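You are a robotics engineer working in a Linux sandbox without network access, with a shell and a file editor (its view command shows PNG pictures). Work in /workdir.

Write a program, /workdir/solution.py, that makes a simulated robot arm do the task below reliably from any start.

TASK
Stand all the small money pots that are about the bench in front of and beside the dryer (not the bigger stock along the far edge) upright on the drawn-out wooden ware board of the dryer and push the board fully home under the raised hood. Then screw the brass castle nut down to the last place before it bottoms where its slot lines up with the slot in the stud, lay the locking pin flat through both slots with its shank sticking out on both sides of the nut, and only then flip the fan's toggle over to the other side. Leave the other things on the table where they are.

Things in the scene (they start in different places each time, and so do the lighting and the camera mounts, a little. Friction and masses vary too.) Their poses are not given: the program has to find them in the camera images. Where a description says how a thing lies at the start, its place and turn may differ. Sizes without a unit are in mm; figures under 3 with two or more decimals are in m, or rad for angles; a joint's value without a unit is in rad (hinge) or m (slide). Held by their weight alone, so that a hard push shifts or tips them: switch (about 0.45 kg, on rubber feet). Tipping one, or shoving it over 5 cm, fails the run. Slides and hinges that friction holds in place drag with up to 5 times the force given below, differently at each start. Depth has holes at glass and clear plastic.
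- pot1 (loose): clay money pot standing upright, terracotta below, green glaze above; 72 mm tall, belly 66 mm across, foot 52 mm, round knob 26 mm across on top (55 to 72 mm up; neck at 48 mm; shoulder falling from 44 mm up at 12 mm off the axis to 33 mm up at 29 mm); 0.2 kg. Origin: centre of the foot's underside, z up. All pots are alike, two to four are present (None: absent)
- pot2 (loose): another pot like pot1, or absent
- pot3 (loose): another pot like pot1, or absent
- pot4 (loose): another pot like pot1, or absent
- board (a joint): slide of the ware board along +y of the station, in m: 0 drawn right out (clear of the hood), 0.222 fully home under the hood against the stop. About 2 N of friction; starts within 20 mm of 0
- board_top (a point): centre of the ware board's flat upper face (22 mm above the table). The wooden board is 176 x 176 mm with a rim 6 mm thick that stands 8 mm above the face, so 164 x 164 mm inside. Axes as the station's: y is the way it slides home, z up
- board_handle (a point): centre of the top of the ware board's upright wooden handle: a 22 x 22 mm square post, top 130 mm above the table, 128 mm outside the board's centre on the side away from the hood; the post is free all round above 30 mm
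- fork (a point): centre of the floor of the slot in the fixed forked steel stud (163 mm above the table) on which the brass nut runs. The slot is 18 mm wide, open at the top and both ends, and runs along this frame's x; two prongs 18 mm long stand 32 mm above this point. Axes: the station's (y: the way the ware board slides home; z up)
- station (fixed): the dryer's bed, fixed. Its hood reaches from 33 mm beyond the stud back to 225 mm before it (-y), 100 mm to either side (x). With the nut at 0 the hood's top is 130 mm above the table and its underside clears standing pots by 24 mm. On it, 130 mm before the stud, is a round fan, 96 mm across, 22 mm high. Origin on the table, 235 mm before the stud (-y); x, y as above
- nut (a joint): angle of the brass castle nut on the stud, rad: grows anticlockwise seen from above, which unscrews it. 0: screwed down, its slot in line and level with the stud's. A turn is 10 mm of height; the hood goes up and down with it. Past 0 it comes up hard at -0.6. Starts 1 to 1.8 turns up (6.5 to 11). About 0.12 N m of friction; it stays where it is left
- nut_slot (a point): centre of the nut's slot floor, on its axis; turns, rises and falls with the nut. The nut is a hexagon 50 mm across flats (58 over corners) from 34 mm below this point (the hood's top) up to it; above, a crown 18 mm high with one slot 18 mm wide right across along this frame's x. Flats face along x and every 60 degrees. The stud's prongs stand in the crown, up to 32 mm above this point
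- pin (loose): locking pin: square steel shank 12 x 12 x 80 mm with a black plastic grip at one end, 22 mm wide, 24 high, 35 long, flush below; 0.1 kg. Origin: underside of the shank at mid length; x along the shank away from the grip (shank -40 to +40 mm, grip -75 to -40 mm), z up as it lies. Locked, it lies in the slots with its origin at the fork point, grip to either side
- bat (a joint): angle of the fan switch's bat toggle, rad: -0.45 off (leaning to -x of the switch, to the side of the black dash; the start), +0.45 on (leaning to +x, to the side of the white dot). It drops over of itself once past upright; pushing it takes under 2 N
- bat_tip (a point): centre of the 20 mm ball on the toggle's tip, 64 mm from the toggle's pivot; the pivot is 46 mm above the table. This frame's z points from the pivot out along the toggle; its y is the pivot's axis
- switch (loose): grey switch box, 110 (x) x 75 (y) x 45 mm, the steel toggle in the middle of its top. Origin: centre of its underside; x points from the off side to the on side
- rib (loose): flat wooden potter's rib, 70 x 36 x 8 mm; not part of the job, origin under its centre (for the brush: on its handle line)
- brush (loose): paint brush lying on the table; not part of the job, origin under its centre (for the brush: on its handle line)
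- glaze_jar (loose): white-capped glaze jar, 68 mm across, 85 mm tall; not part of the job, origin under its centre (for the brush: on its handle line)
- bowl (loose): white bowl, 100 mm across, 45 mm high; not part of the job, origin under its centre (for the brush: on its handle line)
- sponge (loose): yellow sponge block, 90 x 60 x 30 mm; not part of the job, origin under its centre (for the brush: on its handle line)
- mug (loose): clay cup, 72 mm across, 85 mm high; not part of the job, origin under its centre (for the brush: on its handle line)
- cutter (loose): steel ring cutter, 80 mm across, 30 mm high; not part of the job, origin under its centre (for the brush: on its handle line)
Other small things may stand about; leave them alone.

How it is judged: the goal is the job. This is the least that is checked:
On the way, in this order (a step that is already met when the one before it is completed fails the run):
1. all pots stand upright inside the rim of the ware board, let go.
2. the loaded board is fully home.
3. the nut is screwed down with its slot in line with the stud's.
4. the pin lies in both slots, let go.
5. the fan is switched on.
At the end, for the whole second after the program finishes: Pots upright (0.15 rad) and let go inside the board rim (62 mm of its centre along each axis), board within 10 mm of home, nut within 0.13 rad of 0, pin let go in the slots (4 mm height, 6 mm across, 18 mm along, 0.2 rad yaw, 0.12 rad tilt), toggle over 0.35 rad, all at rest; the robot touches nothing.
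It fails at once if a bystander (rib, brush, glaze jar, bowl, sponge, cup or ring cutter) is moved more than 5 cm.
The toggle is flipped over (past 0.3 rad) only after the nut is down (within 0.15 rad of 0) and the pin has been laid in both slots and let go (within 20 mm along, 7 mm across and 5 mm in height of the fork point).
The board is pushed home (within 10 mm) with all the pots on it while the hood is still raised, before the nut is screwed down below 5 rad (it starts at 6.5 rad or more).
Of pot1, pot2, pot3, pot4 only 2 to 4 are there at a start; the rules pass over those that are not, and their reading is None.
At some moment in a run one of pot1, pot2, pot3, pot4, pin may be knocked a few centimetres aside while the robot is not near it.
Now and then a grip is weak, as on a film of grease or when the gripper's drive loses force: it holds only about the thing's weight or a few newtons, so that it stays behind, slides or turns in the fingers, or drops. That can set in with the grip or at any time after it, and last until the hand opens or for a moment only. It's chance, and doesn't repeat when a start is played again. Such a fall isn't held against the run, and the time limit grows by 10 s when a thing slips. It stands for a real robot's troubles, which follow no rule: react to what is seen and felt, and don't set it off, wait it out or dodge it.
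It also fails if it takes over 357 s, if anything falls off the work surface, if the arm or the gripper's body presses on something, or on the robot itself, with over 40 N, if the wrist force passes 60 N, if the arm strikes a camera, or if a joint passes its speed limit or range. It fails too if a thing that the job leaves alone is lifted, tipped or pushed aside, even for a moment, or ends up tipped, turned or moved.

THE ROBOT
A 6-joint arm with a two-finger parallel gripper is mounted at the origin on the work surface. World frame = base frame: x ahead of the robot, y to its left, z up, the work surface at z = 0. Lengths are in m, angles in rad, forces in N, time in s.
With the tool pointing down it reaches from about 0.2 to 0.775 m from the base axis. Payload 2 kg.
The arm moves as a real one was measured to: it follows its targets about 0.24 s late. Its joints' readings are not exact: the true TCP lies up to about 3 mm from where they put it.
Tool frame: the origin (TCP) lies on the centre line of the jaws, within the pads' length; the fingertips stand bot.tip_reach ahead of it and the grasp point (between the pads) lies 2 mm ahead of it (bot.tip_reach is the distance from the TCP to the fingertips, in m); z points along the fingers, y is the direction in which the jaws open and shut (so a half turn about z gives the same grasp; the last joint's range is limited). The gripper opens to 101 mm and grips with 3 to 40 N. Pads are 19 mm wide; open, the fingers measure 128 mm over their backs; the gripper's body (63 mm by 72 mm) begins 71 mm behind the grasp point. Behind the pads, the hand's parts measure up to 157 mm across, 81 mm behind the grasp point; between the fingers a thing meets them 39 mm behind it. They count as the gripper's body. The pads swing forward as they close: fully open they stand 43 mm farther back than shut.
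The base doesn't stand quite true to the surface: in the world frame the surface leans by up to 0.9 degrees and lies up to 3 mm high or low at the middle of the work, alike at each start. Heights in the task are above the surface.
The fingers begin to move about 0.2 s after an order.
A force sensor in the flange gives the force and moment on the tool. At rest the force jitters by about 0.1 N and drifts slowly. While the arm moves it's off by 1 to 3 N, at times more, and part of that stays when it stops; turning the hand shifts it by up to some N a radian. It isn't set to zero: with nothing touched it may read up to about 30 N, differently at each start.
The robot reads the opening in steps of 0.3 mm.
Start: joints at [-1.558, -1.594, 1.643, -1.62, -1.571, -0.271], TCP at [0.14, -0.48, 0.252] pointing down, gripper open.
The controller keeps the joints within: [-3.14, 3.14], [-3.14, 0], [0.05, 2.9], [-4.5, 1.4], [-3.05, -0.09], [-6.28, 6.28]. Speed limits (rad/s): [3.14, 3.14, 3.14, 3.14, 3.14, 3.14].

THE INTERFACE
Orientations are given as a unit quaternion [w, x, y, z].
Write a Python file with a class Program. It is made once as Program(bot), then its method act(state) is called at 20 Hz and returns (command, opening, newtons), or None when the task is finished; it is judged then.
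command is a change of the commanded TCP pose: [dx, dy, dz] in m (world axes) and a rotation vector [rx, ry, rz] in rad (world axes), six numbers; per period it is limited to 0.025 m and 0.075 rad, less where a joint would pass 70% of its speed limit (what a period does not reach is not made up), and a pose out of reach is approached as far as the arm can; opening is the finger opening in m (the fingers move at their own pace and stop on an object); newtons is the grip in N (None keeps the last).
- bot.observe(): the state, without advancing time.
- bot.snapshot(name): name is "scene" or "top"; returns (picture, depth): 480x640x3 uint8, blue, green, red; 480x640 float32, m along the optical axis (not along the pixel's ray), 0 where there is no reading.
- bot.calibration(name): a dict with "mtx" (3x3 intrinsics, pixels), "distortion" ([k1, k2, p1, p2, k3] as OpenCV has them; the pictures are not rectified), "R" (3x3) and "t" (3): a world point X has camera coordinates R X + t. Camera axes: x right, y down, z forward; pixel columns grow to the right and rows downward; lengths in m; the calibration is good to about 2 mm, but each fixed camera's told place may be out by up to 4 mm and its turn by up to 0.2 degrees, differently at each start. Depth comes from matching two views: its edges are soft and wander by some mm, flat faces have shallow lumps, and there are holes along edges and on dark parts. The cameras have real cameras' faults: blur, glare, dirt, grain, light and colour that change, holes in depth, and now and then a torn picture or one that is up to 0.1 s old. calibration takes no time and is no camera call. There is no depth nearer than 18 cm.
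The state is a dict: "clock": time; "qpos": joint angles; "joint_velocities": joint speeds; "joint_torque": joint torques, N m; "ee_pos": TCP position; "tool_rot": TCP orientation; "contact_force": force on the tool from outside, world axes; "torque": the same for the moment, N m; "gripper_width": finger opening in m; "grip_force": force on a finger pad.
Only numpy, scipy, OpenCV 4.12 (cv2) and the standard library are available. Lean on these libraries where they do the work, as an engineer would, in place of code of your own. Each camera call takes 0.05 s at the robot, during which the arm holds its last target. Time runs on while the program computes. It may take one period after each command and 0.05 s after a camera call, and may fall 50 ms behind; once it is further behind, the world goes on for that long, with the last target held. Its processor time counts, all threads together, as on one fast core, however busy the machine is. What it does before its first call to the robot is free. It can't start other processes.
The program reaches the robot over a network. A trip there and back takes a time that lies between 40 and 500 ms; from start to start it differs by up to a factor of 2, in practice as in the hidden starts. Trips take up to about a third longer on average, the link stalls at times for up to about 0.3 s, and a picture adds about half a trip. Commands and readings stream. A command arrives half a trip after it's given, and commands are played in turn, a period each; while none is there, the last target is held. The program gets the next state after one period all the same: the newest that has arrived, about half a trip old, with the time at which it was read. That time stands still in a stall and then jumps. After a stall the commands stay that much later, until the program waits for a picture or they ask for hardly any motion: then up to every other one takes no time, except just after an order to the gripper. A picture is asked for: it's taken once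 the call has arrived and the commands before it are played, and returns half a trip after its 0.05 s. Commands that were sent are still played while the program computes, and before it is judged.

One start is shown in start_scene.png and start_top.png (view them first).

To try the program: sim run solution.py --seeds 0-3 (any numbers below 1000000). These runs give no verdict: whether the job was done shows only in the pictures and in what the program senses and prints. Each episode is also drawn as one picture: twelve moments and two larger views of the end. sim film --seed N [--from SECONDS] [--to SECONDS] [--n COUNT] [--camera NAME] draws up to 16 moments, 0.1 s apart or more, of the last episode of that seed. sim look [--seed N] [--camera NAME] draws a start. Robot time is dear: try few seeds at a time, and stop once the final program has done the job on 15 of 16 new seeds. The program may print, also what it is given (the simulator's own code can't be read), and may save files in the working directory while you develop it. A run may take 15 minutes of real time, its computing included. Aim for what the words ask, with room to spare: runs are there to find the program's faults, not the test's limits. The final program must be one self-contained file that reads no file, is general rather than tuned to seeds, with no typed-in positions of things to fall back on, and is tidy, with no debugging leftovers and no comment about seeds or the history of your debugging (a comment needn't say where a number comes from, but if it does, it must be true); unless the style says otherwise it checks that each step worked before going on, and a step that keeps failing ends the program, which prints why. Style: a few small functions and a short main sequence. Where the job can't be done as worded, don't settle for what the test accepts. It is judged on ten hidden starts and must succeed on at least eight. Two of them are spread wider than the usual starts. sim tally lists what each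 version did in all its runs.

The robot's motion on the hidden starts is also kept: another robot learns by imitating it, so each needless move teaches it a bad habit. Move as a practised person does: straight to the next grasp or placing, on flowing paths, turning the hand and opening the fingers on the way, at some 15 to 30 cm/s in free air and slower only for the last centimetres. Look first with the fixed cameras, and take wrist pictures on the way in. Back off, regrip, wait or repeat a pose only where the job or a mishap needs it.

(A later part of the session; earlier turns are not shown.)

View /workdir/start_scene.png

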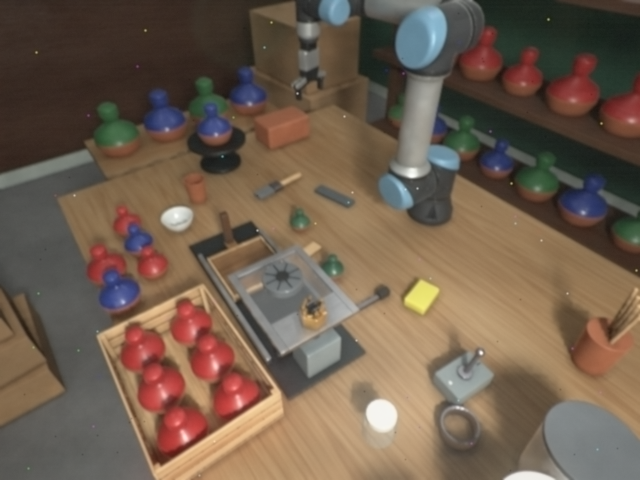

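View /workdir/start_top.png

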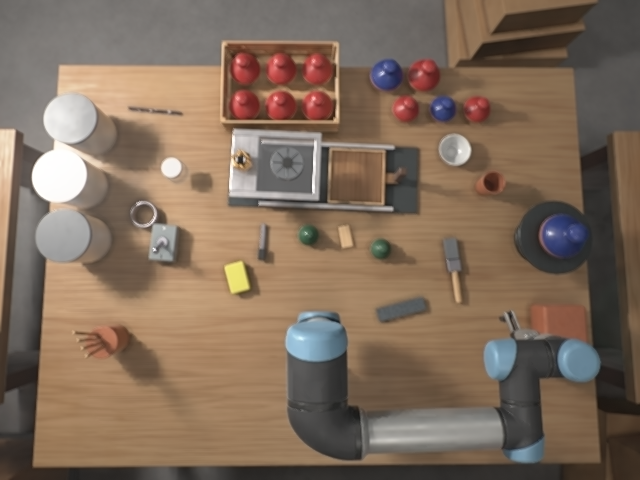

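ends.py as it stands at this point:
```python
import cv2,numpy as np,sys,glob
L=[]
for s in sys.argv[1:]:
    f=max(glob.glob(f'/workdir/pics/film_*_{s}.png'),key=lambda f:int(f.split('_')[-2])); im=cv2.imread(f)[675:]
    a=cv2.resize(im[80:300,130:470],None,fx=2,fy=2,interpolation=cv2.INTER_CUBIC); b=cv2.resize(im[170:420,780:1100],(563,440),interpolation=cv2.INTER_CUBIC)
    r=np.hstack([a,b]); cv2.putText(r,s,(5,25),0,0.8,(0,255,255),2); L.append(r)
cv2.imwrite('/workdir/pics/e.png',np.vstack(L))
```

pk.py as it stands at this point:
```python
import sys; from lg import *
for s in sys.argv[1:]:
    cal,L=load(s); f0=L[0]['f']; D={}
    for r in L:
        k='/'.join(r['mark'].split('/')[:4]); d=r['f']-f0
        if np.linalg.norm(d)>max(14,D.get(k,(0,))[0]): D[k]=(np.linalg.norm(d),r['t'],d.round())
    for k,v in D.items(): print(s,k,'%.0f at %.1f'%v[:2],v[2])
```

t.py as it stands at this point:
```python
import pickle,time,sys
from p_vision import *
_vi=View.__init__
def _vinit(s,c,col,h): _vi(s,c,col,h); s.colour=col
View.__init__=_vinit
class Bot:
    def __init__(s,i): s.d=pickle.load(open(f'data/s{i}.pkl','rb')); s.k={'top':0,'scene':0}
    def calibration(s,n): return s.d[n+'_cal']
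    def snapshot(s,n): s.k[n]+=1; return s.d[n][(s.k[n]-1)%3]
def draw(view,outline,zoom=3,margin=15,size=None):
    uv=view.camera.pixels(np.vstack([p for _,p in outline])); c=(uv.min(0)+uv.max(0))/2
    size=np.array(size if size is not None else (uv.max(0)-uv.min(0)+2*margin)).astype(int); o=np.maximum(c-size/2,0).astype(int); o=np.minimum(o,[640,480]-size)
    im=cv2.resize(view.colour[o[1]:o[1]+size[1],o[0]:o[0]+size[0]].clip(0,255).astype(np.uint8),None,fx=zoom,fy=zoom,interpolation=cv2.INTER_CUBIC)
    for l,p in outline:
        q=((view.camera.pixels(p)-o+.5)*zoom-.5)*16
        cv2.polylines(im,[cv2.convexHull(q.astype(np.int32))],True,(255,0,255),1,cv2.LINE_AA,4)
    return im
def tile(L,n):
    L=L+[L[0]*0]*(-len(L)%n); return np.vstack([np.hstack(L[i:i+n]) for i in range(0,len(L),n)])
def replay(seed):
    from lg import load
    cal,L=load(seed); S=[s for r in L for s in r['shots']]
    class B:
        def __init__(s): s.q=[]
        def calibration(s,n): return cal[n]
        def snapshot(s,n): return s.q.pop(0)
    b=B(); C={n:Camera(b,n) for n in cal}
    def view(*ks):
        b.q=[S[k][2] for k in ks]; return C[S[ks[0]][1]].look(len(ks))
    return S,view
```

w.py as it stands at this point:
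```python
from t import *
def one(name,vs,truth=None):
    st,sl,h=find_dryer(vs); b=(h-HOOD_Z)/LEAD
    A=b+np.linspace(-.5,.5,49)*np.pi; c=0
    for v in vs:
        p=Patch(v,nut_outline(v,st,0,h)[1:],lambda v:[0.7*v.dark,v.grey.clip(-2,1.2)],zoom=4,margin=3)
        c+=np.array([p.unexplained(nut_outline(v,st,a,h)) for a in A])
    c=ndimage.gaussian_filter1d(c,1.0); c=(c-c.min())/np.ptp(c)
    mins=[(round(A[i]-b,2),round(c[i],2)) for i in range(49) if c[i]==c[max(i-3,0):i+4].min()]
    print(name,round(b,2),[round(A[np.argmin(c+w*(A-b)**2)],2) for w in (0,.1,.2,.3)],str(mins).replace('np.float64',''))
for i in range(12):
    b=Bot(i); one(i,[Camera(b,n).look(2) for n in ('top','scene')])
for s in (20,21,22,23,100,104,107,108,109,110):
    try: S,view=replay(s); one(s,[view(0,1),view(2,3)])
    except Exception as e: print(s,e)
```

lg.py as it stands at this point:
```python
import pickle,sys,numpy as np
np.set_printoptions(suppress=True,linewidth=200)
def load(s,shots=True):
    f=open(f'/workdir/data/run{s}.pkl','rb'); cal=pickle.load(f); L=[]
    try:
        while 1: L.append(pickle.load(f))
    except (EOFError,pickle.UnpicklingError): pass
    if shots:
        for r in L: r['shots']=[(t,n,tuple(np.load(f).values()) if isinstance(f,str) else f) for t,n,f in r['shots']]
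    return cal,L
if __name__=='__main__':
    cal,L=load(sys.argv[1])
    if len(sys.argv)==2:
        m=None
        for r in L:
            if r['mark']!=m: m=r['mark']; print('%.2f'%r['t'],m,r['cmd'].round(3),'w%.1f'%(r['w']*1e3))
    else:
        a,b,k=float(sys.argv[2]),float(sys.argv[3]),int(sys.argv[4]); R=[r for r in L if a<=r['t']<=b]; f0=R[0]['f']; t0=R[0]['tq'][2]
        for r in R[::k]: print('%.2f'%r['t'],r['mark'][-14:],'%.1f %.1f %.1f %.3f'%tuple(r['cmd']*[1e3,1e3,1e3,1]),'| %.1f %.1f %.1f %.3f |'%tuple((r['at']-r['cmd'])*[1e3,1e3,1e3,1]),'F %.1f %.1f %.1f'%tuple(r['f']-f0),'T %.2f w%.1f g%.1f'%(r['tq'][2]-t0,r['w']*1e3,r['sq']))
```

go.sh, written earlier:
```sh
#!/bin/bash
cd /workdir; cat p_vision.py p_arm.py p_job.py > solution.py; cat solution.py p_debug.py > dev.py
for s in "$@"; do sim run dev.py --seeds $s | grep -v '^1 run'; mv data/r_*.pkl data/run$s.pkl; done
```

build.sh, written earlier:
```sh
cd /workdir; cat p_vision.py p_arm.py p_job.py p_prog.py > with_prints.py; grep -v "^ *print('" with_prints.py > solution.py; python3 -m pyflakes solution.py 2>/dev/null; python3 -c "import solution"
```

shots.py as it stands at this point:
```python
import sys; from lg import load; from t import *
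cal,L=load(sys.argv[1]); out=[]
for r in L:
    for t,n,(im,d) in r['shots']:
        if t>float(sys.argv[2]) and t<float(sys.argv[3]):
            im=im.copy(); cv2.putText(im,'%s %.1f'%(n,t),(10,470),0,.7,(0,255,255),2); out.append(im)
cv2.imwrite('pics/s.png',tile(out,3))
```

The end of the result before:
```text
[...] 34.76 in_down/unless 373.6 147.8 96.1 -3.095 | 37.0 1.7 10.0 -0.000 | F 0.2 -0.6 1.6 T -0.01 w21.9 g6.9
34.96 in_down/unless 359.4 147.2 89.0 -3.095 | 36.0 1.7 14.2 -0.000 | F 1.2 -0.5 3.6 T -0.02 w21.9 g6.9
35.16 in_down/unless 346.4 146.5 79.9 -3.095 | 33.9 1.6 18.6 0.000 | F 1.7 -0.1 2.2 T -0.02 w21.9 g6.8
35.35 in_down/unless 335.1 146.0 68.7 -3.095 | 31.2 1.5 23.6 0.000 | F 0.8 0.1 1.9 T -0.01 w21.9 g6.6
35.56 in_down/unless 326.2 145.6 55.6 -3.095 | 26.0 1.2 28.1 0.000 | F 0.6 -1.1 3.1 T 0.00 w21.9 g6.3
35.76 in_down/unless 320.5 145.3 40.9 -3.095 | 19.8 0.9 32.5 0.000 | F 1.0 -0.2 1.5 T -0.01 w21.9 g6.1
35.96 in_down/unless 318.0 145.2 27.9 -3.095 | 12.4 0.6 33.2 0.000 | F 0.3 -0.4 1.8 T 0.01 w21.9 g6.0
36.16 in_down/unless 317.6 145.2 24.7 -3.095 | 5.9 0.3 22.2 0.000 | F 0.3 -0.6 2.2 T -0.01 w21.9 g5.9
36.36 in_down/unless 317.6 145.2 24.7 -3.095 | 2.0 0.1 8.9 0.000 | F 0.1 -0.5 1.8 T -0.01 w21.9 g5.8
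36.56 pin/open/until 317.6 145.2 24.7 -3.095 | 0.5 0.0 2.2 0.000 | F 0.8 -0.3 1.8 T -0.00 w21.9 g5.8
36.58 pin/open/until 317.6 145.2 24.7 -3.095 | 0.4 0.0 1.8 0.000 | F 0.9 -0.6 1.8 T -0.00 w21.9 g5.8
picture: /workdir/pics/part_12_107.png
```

```bash
cd /workdir && bash build.sh; md5sum solution.py; sim run solution.py --seeds 114-117 | grep -v drawn; sim tally | tail -1; python3 ends.py 114 115 116 117
```

View /workdir/pics/e.png

```text
2892feb2de1edc576eb12a9432fbd4f9  solution.py
seed 114: stopped at 26.94 s: the force at the wrist passed 60 N (26.94 s, 1.35 s of it while the program computed)
  peaks (forces smoothed over 0.04 s; joint_speed as a share of its limit): {'wrist_N': 64.3, 'joint_speed': 0.51}
seed 115: ran (67.43 s, 1.42 s of it while the program computed)
  peaks (forces smoothed over 0.04 s; joint_speed as a share of its limit): {'wrist_N': 27.67, 'joint_speed': 0.45}
  printed:
    Done.
seed 116: ran (75.02 s, 1.6 s of it while the program computed)
  peaks (forces smoothed over 0.04 s; joint_speed as a share of its limit): {'wrist_N': 25.36, 'joint_speed': 0.45}
  printed:
    Done.
seed 117: ran (92.13 s, 2.3 s of it while the program computed)
  peaks (forces smoothed over 0.04 s; joint_speed as a share of its limit): {'wrist_N': 41.92, 'joint_speed': 0.44}
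  printed:
    28.8 s: a pot did not get to the board
    76.8 s: the pin does not lie in the slots yet
    Done.
4 run
version 26, solution.py as it stands: 4 runs, on seeds 114-117; peak wrist force 64 N, highest fall 15 mm, largest shift of a thing to be left alone 0 mm
```

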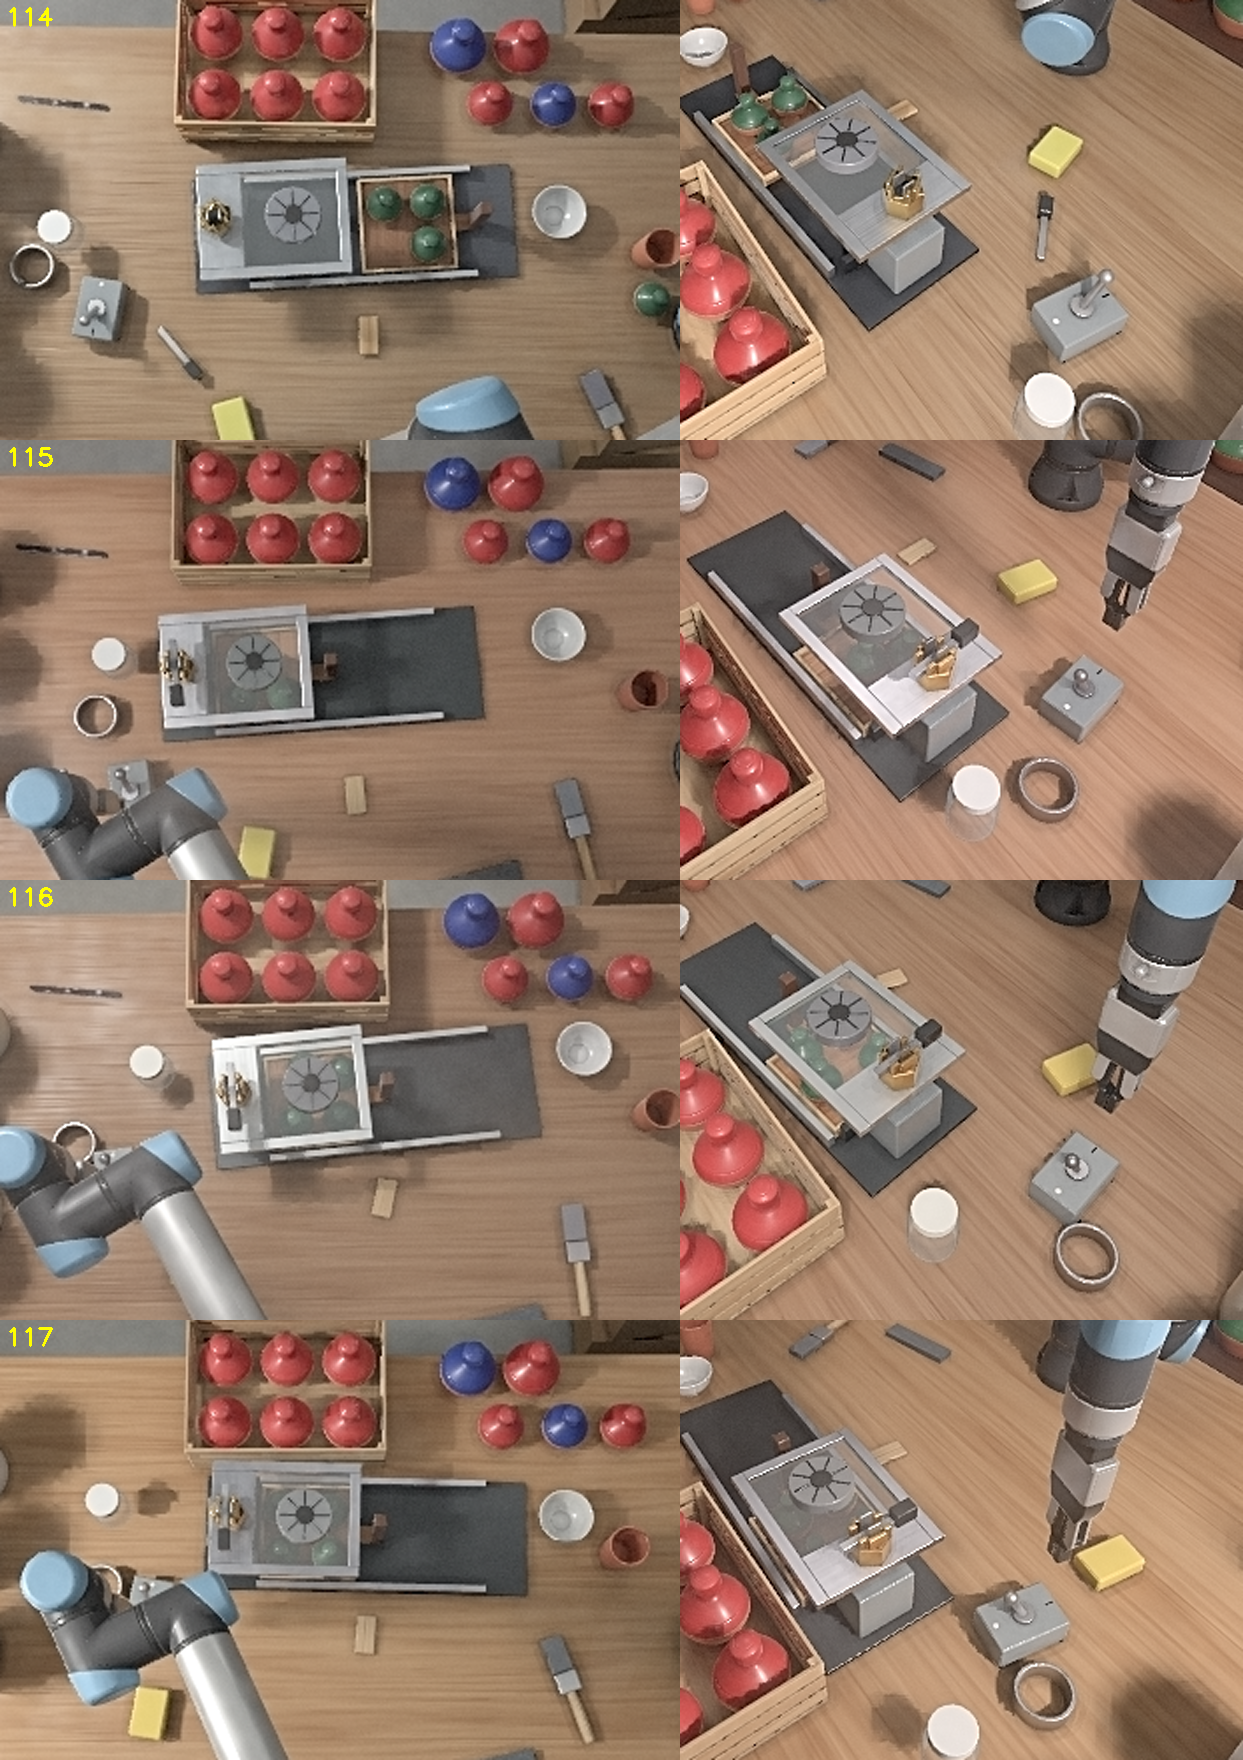

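```bash
cd /workdir && ls -t pics/film_*_114.png | head -1 | xargs -I{} cp {} pics/a.png; sim film --seed 117 --from 24.5 --to 32 --n 16; sim film --seed 117 --from 69 --to 80 --n 16
```

View /workdir/pics/a.png

View /workdir/pics/part_13_117.png

View /workdir/pics/part_14_117.png

```text
picture: /workdir/pics/part_13_117.png
picture: /workdir/pics/part_14_117.png
```

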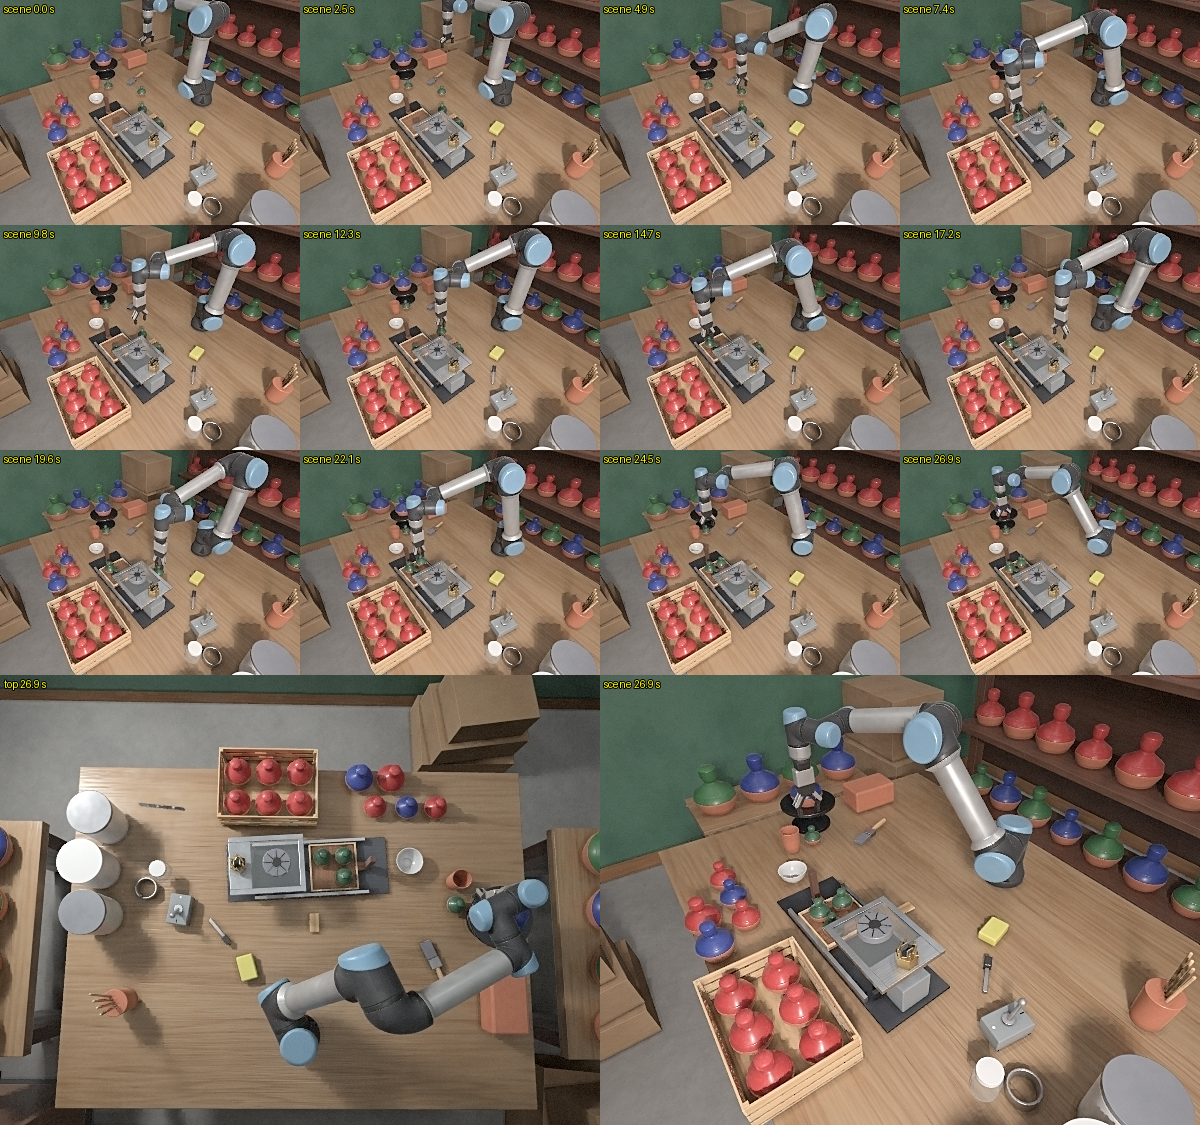

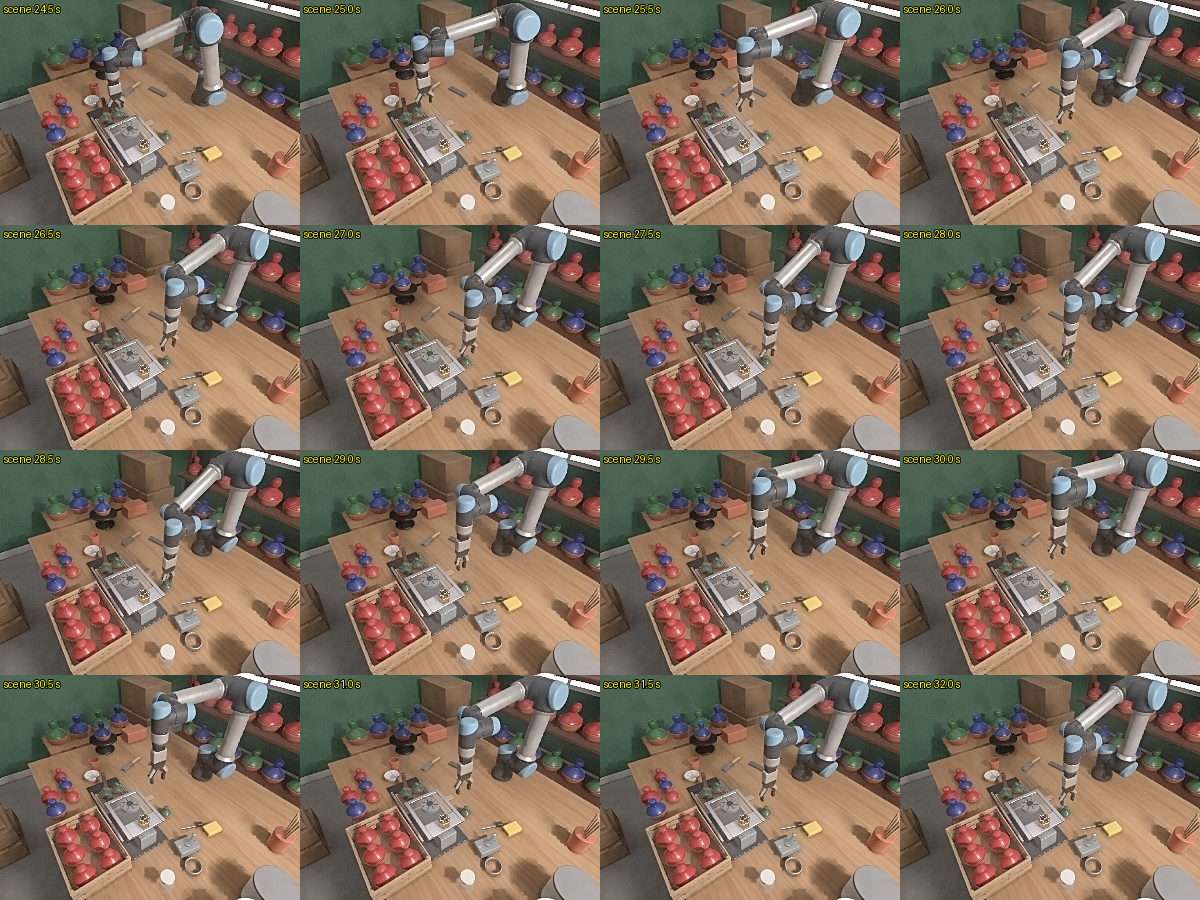

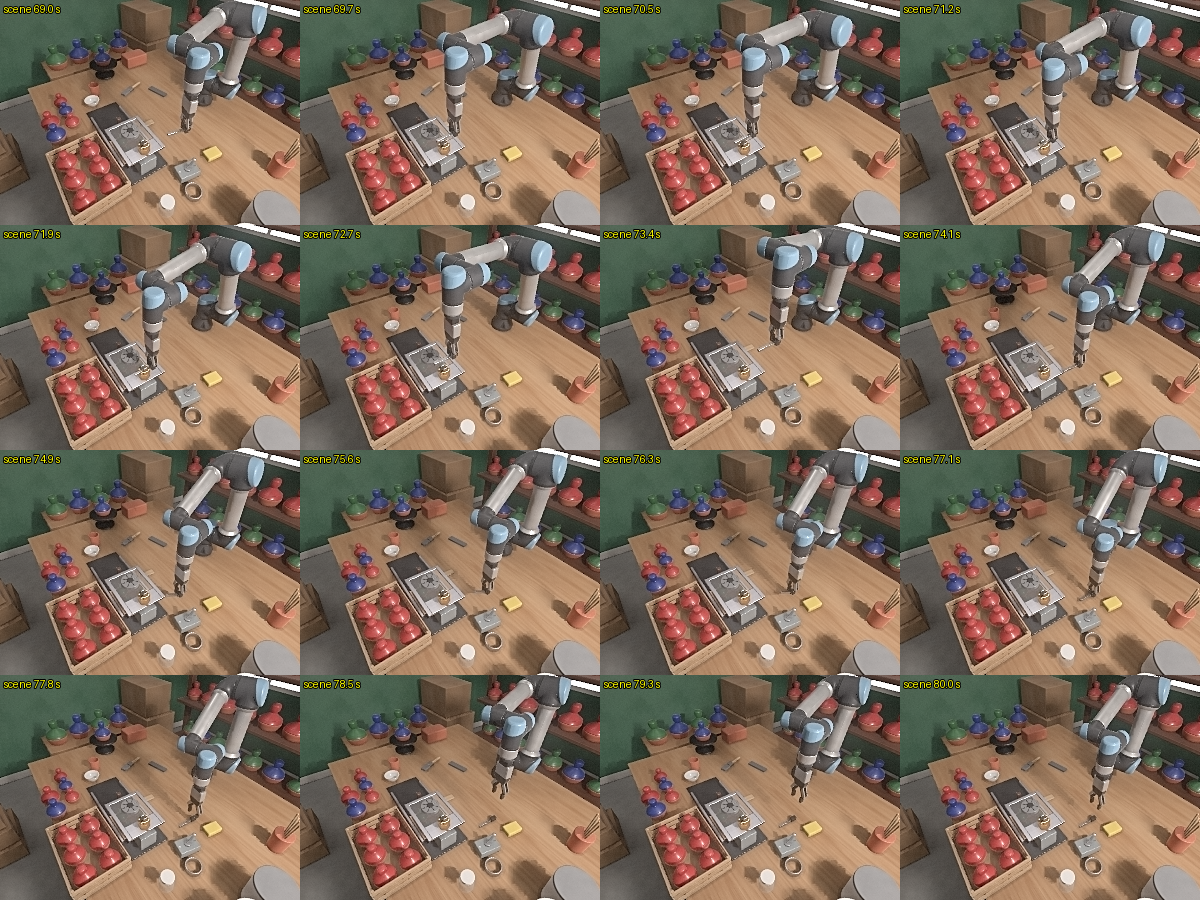

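```bash
cd /workdir && ./go.sh 114 117; python3 pk.py 117
```

```text
seed 114: stopped at 25.97 s: the force at the wrist passed 60 N (25.97 s, 0.83 s of it while the program computed)
  peaks (forces smoothed over 0.04 s; joint_speed as a share of its limit): {'wrist_N': 62.87, 'joint_speed': 0.3}
  printed:
    pots [0.74, 0.73, 0.69, 0.57] [[-148.0, -382.0, 0.0], [-301.0, -158.0, 0.0], [-187.0, 0.0, 0.0], [-175.0, 181.0, 0.0]]
    see pin [(0.83, [0.378, 0.303, 0.698], 0.0)]
    survey [ 0.5985 -0.0227  0.0685] 0.0168 6.81 6.55 4
    spot 0.76 [ 0.2 -0. ]
    spot 0.61 [-0.  -0.3]
    spot 0.37 [-0.5 -1. ]
    spot 0.76 [-25.8 -93.9]
seed 114 drawn, picture: /workdir/pics/film_63_114.png
seed 117: ran (71.7 s, 1.22 s of it while the program computed)
  peaks (forces smoothed over 0.04 s; joint_speed as a share of its limit): {'wrist_N': 26.9, 'joint_speed': 0.44}
  printed:
    pots [0.77, 0.73, 0.71, 0.63] [[-222.0, -163.0, 0.0], [-195.0, -23.0, 0.0], [-197.0, 260.0, 0.0], [-71.0, -279.0, 0.0]]
    see pin [(0.8, [0.399, 0.288, 5.934], 0.0)]
    survey [ 0.6342 -0.0172 -0.0324] 0.012 7.56 8.14 4
    spot 0.73 [ 0.6 -0.4]
    spot 0.72 [ 0.5 -0.1]
    spot 0.65 [-0.1 -0.3]
    spot 0.66 [-0.4  0.2]
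    pots [0.7, 0.63, 0.49, 0.48] [[36.0, -38.0, 22.0], [-44.0, -41.0, 22.0], [36.0, 41.0, 22.0], [-44.0, 45.0, 22.0]]
    centre 0.025 19.5 [ 3.7 -0.1  0. ]
    home -0.0025 True 3.5 0.021910000000000002
    centre 0.0573 14.2 [-1.7 -5.   0. ]
    stop -0.739 1.11 0.052271000000000005 0.052271000000000005
    axis [-0.5 -4.2] 8.997296847655885e-05
    centre 0.0501 1.0 [-0.1  0.   0. ]
    nut width 0.049454000000000005
    hold 0.0055 -0.046 0.033
    spot pin 0.83 0.84 [[0.3, 0.2, 0.0], [0.2, 0.0, 0.0]]
    hold 0.0055 -0.046 0.033
    level 127 [0.00234319 0.00796246]
    grip 150 [ 0.0036 -0.0005 -0.0012]
    Done.
seed 117 drawn, picture: /workdir/pics/film_64_117.png
117 load_pots/load_pot/pick_pot/take 16 at 5.7 [-4.  2. 15.]
117 retry/push_board/close/until 22 at 35.0 [21. -4. -2.]
117 retry/push_board/centre_jaws/glide 20 at 35.2 [19. -4. -2.]
117 retry/push_board/centre_jaws/pause 19 at 35.4 [19. -4. -2.]
117 retry/push_board/unless 16 at 38.1 [ -5. -10.  12.]
117 retry/push_board/open/until 21 at 38.2 [ -6. -17.  11.]
117 retry/screw_nut/run_nut_down/grip_nut 22 at 44.4 [-17.  -9.  10.]
117 retry/screw_nut/run_nut_down 24 at 46.3 [-18.   4.  15.]
117 retry/screw_nut/open/until 27 at 53.3 [18. 19. -1.]
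117 retry/screw_nut/glide 17 at 55.3 [-7.  8. 13.]
```

```bash
cd /workdir && cat > w.py <<'E'
from t import *
S,view=replay(114)
print([(i,round(s[0],1),s[1]) for i,s in enumerate(S)])
vs=[view(0,1),view(2,3)]; st,sl,h=find_dryer(vs)
for name,V in (('both',vs),('top',vs[:1]),('scene',vs[1:]),('last',[view(len(S)-1)])):
    print(name,[(round(float(s),2),p[:2].round(3).tolist()) for s,p in match_pots(V,(0.45,0),(0.32,0.65))])
v=view(len(S)-1); pot=place(st,(-0.148,-0.382+BOARD_OUT_Y+sl,0)); print(pot)
m=match_pots([v],pot,0.11); print(m[:3])
im=draw(v,[(l,p+np.r_[q[:2],0]) for s,q in m[:2] for l,p in POT],6,size=(150,130)); cv2.imwrite('pics/s.png',im)
E
python3 w.py; python3 lg.py 117 43.5 46.5 3;  python3 lg.py 117 52.5 57 3; python3 lg.py 117 63.5 67 2
```

View /workdir/pics/s.png

```text
[(0, 0.0, 'top'), (1, 0.0, 'top'), (2, 0.0, 'scene'), (3, 0.0, 'scene'), (4, 2.9, 'scene'), (5, 9.1, 'scene'), (6, 12.6, 'scene'), (7, 16.3, 'scene'), (8, 20.0, 'scene'), (9, 24.0, 'scene')]
both [(0.74, [0.486, -0.51]), (0.73, [0.318, -0.3]), (0.69, [0.417, -0.135]), (0.57, [0.417, 0.045]), (0.02, [0.624, 0.117]), (-0.01, [0.639, 0.054]), (-0.01, [0.534, 0.003]), (-0.01, [0.519, 0.168])]
top [(0.78, [0.417, 0.045]), (0.78, [0.417, -0.135]), (0.77, [0.489, -0.513]), (0.74, [0.315, -0.3]), (0.09, [0.174, -0.582]), (0.05, [0.174, -0.033]), (0.05, [0.522, 0.231]), (0.05, [0.687, 0.237])]
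scene [(0.75, [0.321, -0.3]), (0.72, [0.483, -0.513]), (0.62, [0.42, -0.132]), (0.38, [0.42, 0.048]), (0.05, [0.441, 0.156]), (0.03, [0.624, 0.117]), (0.03, [0.648, 0.597]), (0.03, [0.579, 0.645])]
last [(0.76, [0.468, -0.579]), (0.14, [0.633, -0.159]), (0.09, [0.555, -0.156]), (0.05, [0.441, 0.159]), (0.04, [0.627, 0.117]), (0.04, [0.627, 0.156]), (0.03, [0.648, 0.597]), (0.03, [0.579, 0.645])]
[ 0.48387057 -0.51386297  0.        ]
[(np.float32(0.7585674), array([ 0.46587057, -0.57986297,  0.        ])), (np.float32(-0.41697216), array([ 0.56187057, -0.55586297,  0.        ])), (np.float32(-0.6965637), array([ 0.59187057, -0.40586297,  0.        ]))]
43.54 t/lower/unless 645.5 217.6 170.4 2.811 | 0.0 0.0 8.3 -0.000 | F 0.0 0.0 0.0 T 0.00 w73.9 g0.0
43.69 ut/close/until 645.5 217.6 170.4 2.811 | 0.0 0.0 2.9 -0.000 | F 0.0 0.2 0.4 T 0.00 w73.9 g0.0
43.83 ut/close/until 645.5 217.6 170.4 2.811 | -0.0 0.0 0.9 -0.000 | F 0.5 0.4 0.4 T 0.00 w73.9 g0.0
43.98 ut/close/until 645.5 217.6 170.4 2.811 | -0.0 0.0 0.3 -0.000 | F -0.0 -0.0 0.6 T 0.00 w73.9 g0.0
44.14 ut/close/until 645.5 217.6 170.4 2.811 | -0.0 -0.1 0.1 -0.000 | F -5.7 -9.5 9.9 T 0.07 w60.7 g5.8
44.27 ut/close/until 645.5 217.6 170.4 2.811 | -0.2 -1.6 0.6 -0.001 | F -7.8 -12.2 10.0 T 0.02 w57.3 g6.5
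44.44 tre_jaws/glide 644.5 214.7 170.4 2.811 | 0.8 1.2 0.6 -0.001 | F -8.1 -12.1 10.2 T 0.01 w57.3 g6.5
44.59 tre_jaws/glide 643.8 212.6 170.4 2.811 | 1.5 3.3 0.6 -0.001 | F -7.6 -11.9 10.1 T 0.02 w57.3 g6.4
44.74 ws/pause/until 643.8 212.6 170.4 2.811 | 1.3 2.2 0.8 -0.001 | F -6.1 -11.8 11.4 T 0.07 w55.1 g6.4
44.89 ws/pause/until 643.8 212.6 170.4 2.811 | 1.0 0.9 0.9 -0.001 | F 0.8 -2.6 7.3 T 0.07 w53.2 g7.7
45.03 t/run_nut_down 644.7 213.3 170.3 2.799 | -0.0 -0.0 0.9 0.012 | F 3.9 2.2 6.0 T 0.07 w53.2 g8.2
45.19 t/run_nut_down 644.7 213.2 170.3 2.751 | -0.0 -0.0 1.3 0.060 | F 4.6 3.7 8.3 T 0.02 w52.3 g23.6
45.33 t/run_nut_down 644.7 213.2 170.1 2.667 | 0.0 0.1 1.4 0.141 | F 1.3 2.8 9.5 T 0.10 w52.3 g24.0
45.49 t/run_nut_down 644.8 213.3 169.9 2.547 | 0.1 0.1 1.5 0.233 | F -2.8 0.7 10.9 T 0.10 w52.3 g24.1
45.64 t/run_nut_down 645.0 213.5 169.7 2.391 | -0.2 -0.1 1.7 0.331 | F -2.9 0.9 11.5 T 0.11 w52.3 g24.2
45.79 t/run_nut_down 645.3 213.6 169.4 2.199 | -0.4 -0.2 1.8 0.431 | F -3.5 1.7 11.6 T 0.11 w52.3 g24.2
45.94 t/run_nut_down 645.5 213.6 169.1 1.989 | -0.5 -0.1 1.9 0.513 | F -5.5 1.5 12.8 T 0.11 w52.3 g24.3
46.07 t/run_nut_down 645.5 213.6 168.7 1.779 | -0.5 -0.1 2.1 0.590 | F -6.9 0.4 12.9 T 0.11 w52.3 g24.4
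46.24 t/run_nut_down 645.6 213.6 168.4 1.569 | -0.5 -0.0 2.0 0.578 | F -8.7 0.6 14.4 T 0.09 w52.3 g24.6
46.39 t/run_nut_down 645.6 213.5 168.1 1.359 | -0.5 0.1 2.0 0.584 | F -8.6 1.9 14.1 T 0.08 w52.3 g24.7
52.58 t/run_nut_down 645.1 213.4 156.9 -5.627 | -0.0 0.0 1.4 0.166 | F 0.0 0.0 0.0 T 0.00 w52.3 g24.3
52.74 nut/open/until 645.1 213.4 156.9 -5.662 | -0.0 0.0 1.4 0.170 | F 0.9 -0.5 1.2 T 1.12 w52.3 g33.3
52.89 nut/open/until 645.1 213.4 156.9 -5.662 | -0.0 0.0 1.4 0.138 | F 1.2 -2.5 1.0 T 4.66 w52.3 g66.0
53.04 nut/open/until 645.1 213.4 156.9 -5.662 | 0.8 0.9 1.3 0.092 | F 14.9 6.9 -7.1 T 2.96 w53.2 g51.8
53.19 nut/open/until 645.1 213.4 156.9 -5.662 | 1.5 1.5 1.2 0.044 | F 25.9 11.4 -12.3 T 3.23 w53.8 g56.7
53.34 grip_nut/glide 645.1 213.4 156.9 -5.657 | 0.4 0.6 0.1 0.008 | F 8.5 0.3 -13.0 T -0.12 w61.0 g0.0
53.49 grip_nut/glide 645.1 213.4 157.1 -5.522 | 0.0 0.0 -0.2 -0.136 | F 8.7 1.4 -12.4 T -0.11 w63.9 g0.0
53.62 grip_nut/glide 645.0 213.4 157.4 -5.363 | 0.1 -0.0 -0.5 -0.298 | F 8.6 1.3 -12.4 T -0.11 w63.9 g0.0
53.77 t/settle/until 645.0 213.4 157.4 -5.345 | 0.1 -0.0 -0.5 -0.317 | F 8.9 1.3 -12.2 T -0.12 w63.9 g0.0
53.94 t/settle/until 645.0 213.4 157.4 -5.345 | 0.1 -0.0 -0.5 -0.280 | F 8.2 1.3 -13.3 T -0.11 w63.9 g0.0
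54.09 t/settle/until 645.0 213.4 157.4 -5.345 | 0.0 0.0 -0.3 -0.163 | F 8.1 1.3 -12.9 T -0.11 w63.9 g0.0
54.23 t/settle/until 645.0 213.4 157.4 -5.345 | 0.0 0.0 -0.1 -0.069 | F 7.7 1.9 -13.0 T -0.11 w63.9 g0.0
54.38 t/settle/until 645.0 213.4 157.4 -5.345 | 0.0 0.0 -0.0 -0.021 | F 7.5 1.7 -12.6 T -0.10 w63.9 g0.0
54.53 ut/close/until 645.0 213.4 157.4 -5.345 | 0.0 0.0 -0.0 -0.006 | F 7.6 2.0 -12.5 T -0.10 w63.9 g0.0
54.68 ut/close/until 645.0 213.4 157.4 -5.345 | -0.0 0.0 -0.0 -0.002 | F 7.3 2.0 -12.9 T -0.10 w63.9 g0.0
54.84 ut/close/until 645.0 213.4 157.4 -5.345 | 0.0 0.0 0.0 -0.000 | F 7.4 2.2 -12.9 T -0.10 w57.0 g0.0
54.99 ut/close/until 645.0 213.4 157.4 -5.345 | -0.0 0.1 0.1 0.000 | F 6.0 1.6 -10.7 T 0.04 w50.1 g11.6
55.14 tre_jaws/glide 645.0 213.4 157.4 -5.345 | 0.0 0.0 0.1 0.000 | F 6.2 1.8 -10.8 T 0.04 w50.1 g11.6
55.29 crew_nut/glide 645.0 213.4 157.4 -5.328 | 0.0 0.0 0.1 -0.016 | F 5.8 2.1 -10.7 T 0.03 w50.1 g11.6
55.44 crew_nut/glide 645.0 213.4 157.6 -5.239 | 0.0 0.0 0.1 -0.105 | F 5.7 2.1 -9.6 T 0.11 w49.5 g24.3
55.59 crew_nut/glide 645.0 213.4 157.8 -5.095 | -0.0 0.1 -0.1 -0.243 | F 5.4 2.4 -9.8 T -0.23 w49.5 g23.5
55.73 crew_nut/glide 645.0 213.4 158.0 -4.945 | -0.0 0.1 -0.3 -0.351 | F 4.6 2.4 -9.8 T -0.23 w49.5 g23.5
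55.89 crew_nut/glide 645.0 213.4 158.2 -4.811 | -0.0 0.1 -0.3 -0.379 | F 5.1 2.9 -8.4 T -0.24 w49.5 g23.5
56.04 crew_nut/glide 645.0 213.4 158.3 -4.750 | -0.0 0.1 -0.2 -0.307 | F 4.2 1.8 -10.3 T -0.23 w49.5 g23.5
56.19 crew_nut/glide 645.0 213.4 158.3 -4.745 | -0.0 0.1 -0.0 -0.175 | F 3.6 1.4 -8.8 T -0.21 w49.5 g23.5
56.34 t/settle/until 645.0 213.4 158.3 -4.745 | -0.1 0.1 0.2 -0.072 | F 3.2 0.9 -8.7 T -0.19 w49.5 g23.5
56.49 t/settle/until 645.0 213.4 158.3 -4.745 | -0.1 0.1 0.2 -0.024 | F 2.9 1.6 -9.1 T -0.19 w49.5 g23.5
56.64 nut/open/until 645.0 213.4 158.3 -4.745 | -0.1 0.1 0.3 -0.007 | F 2.8 1.5 -8.9 T -0.18 w49.5 g23.5
56.79 nut/open/until 645.0 213.4 158.3 -4.745 | -0.1 0.1 0.3 -0.002 | F 2.5 1.5 -9.2 T -0.19 w49.5 g23.5
56.94 nut/open/until 645.0 213.4 158.3 -4.745 | -0.1 0.1 0.3 -0.001 | F 2.6 1.4 -9.1 T -0.18 w49.5 g23.5
63.56 n/lower/unless 605.1 214.7 239.4 -3.174 | -0.6 0.2 0.3 -0.001 | F 0.0 0.0 0.0 T 0.00 w21.3 g21.9
63.66 n/lower/unless 605.1 214.7 237.5 -3.174 | -0.3 0.1 2.1 -0.000 | F -0.4 -0.2 -0.1 T 0.01 w21.3 g21.9
63.75 n/lower/unless 605.1 214.7 233.4 -3.174 | -0.2 0.0 6.2 -0.000 | F -0.8 0.0 -0.3 T 0.01 w21.3 g21.9
63.86 n/lower/unless 605.1 214.7 227.7 -3.174 | -0.1 0.0 11.7 -0.000 | F -0.5 0.1 -0.3 T 0.01 w21.3 g21.9
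63.93 n/lower/unless 605.1 214.7 221.7 -3.174 | -0.0 0.0 17.1 -0.000 | F -0.5 -0.2 -0.2 T 0.01 w21.3 g21.9
64.05 n/lower/unless 605.1 214.7 215.7 -3.174 | -0.0 0.0 20.7 -0.000 | F -0.1 0.0 0.1 T 0.01 w21.3 g21.9
64.07 n/lower/unless 605.1 214.7 209.7 -3.174 | -0.1 0.0 26.2 -0.000 | F -0.1 0.0 -0.3 T 0.00 w21.3 g21.9
64.25 n/lower/unless 605.1 214.7 203.7 -3.174 | -0.0 0.0 24.2 0.000 | F -0.4 0.3 -0.3 T 0.00 w21.3 g21.9
64.35 n/lower/unless 605.1 214.7 197.7 -3.174 | -0.1 0.0 25.7 0.000 | F -0.3 0.0 -0.6 T 0.01 w21.3 g21.9
64.45 n/lower/unless 605.1 214.7 191.9 -3.174 | -0.0 0.0 28.4 0.000 | F 0.3 -0.4 -0.0 T 0.01 w21.3 g21.9
64.55 n/lower/unless 605.1 214.7 187.5 -3.174 | 0.0 0.0 28.9 0.000 | F 0.0 0.2 -0.1 T 0.01 w21.3 g21.9
64.58 n/lower/unless 605.1 214.7 185.2 -3.174 | 0.0 0.0 29.5 -0.000 | F 0.1 0.7 -0.8 T 0.00 w21.3 g21.9
64.58 n/lower/unless 605.1 214.7 184.7 -3.174 | 0.0 0.0 30.0 -0.000 | F 0.1 0.7 -0.8 T 0.00 w21.3 g21.9
64.86 n/lower/unless 605.1 214.7 184.7 -3.174 | -0.0 0.0 14.9 -0.000 | F -0.3 -0.0 0.2 T 0.01 w21.3 g21.9
64.96 n/lower/unless 605.1 214.7 184.7 -3.174 | -0.1 0.0 9.9 0.000 | F -0.1 0.3 -0.6 T -0.00 w21.3 g22.0
65.05 n/lower/unless 605.1 214.7 184.7 -3.174 | -0.0 0.0 6.8 0.000 | F -0.5 0.4 -0.2 T 0.00 w21.3 g21.9
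65.14 n/lower/unless 605.1 214.7 184.7 -3.174 | -0.0 0.0 4.2 0.000 | F 0.1 0.2 -0.5 T 0.01 w21.3 g21.9
65.25 n/lower/unless 605.1 214.7 184.7 -3.174 | -0.1 0.0 1.9 -0.000 | F -0.1 -0.4 0.3 T 0.00 w21.3 g22.0
65.36 pin/open/until 605.1 214.7 184.7 -3.174 | -0.1 0.0 0.7 -0.000 | F 0.2 -0.5 -0.1 T 0.01 w21.3 g21.9
65.46 pin/open/until 605.1 214.7 184.7 -3.174 | -0.0 0.0 0.4 -0.000 | F -0.3 -0.4 2.5 T -0.00 w21.3 g22.2
65.56 pin/open/until 605.1 214.7 184.7 -3.174 | 0.0 0.0 0.3 -0.000 | F -0.5 -0.4 3.2 T 0.00 w21.3 g22.3
65.66 pin/open/until 605.1 214.7 184.7 -3.174 | 0.1 0.0 0.3 0.000 | F -0.5 -0.6 4.0 T 0.00 w21.3 g22.4
65.76 lay_pin/travel 605.1 214.7 186.2 -3.174 | -0.0 0.0 -1.5 -0.000 | F -0.2 -0.4 1.4 T -0.00 w32.6 g0.0
65.86 lay_pin/travel 605.1 214.7 194.9 -3.174 | -0.0 0.0 -10.2 -0.000 | F -0.3 -0.3 1.3 T 0.00 w40.1 g0.0
65.96 lay_pin/travel 604.1 215.7 212.8 -3.175 | 1.0 -1.0 -28.1 0.001 | F 0.1 -0.5 1.3 T 0.00 w40.1 g0.0
66.05 lay_pin/travel 598.2 221.5 230.9 -3.180 | 6.8 -6.8 -45.8 0.006 | F -0.2 -0.2 0.9 T -0.00 w40.1 g0.0
66.15 lay_pin/travel 585.0 234.5 238.5 -3.193 | 19.9 -19.8 -50.4 0.019 | F -0.7 -0.8 -0.5 T -0.00 w40.1 g0.0
66.23 lay_pin/travel 567.0 252.3 235.3 -3.209 | 37.8 -37.5 -40.6 0.035 | F 0.0 -0.4 -0.6 T -0.00 w40.1 g0.0
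66.35 lay_pin/travel 548.1 271.0 227.1 -3.227 | 54.8 -54.0 -17.1 0.050 | F 0.5 0.2 -0.2 T 0.00 w40.1 g0.0
66.46 lay_pin/travel 529.4 289.5 217.7 -3.244 | 67.0 -65.7 6.3 0.061 | F 0.6 -0.7 0.7 T -0.00 w40.1 g0.0
66.56 lay_pin/travel 510.7 308.0 208.1 -3.262 | 74.2 -72.6 22.5 0.068 | F 1.4 -0.4 1.5 T 0.00 w35.1 g0.0
66.66 lay_pin/travel 491.9 326.5 198.6 -3.279 | 77.8 -75.8 32.1 0.071 | F 1.8 -0.9 0.8 T -0.00 w22.2 g0.0
66.75 lay_pin/travel 473.2 345.0 189.1 -3.297 | 80.9 -78.5 37.4 0.074 | F -0.3 -1.0 1.4 T -0.00 w10.6 g0.0
66.86 lay_pin/travel 455.9 362.2 180.2 -3.313 | 78.8 -76.3 38.4 0.072 | F -0.4 0.5 1.4 T -0.00 w0.0 g0.0
66.94 lay_pin/travel 443.7 374.2 174.0 -3.324 | 75.8 -73.1 37.5 0.070 | F -0.8 0.8 0.7 T -0.00 w-0.0 g0.0
```

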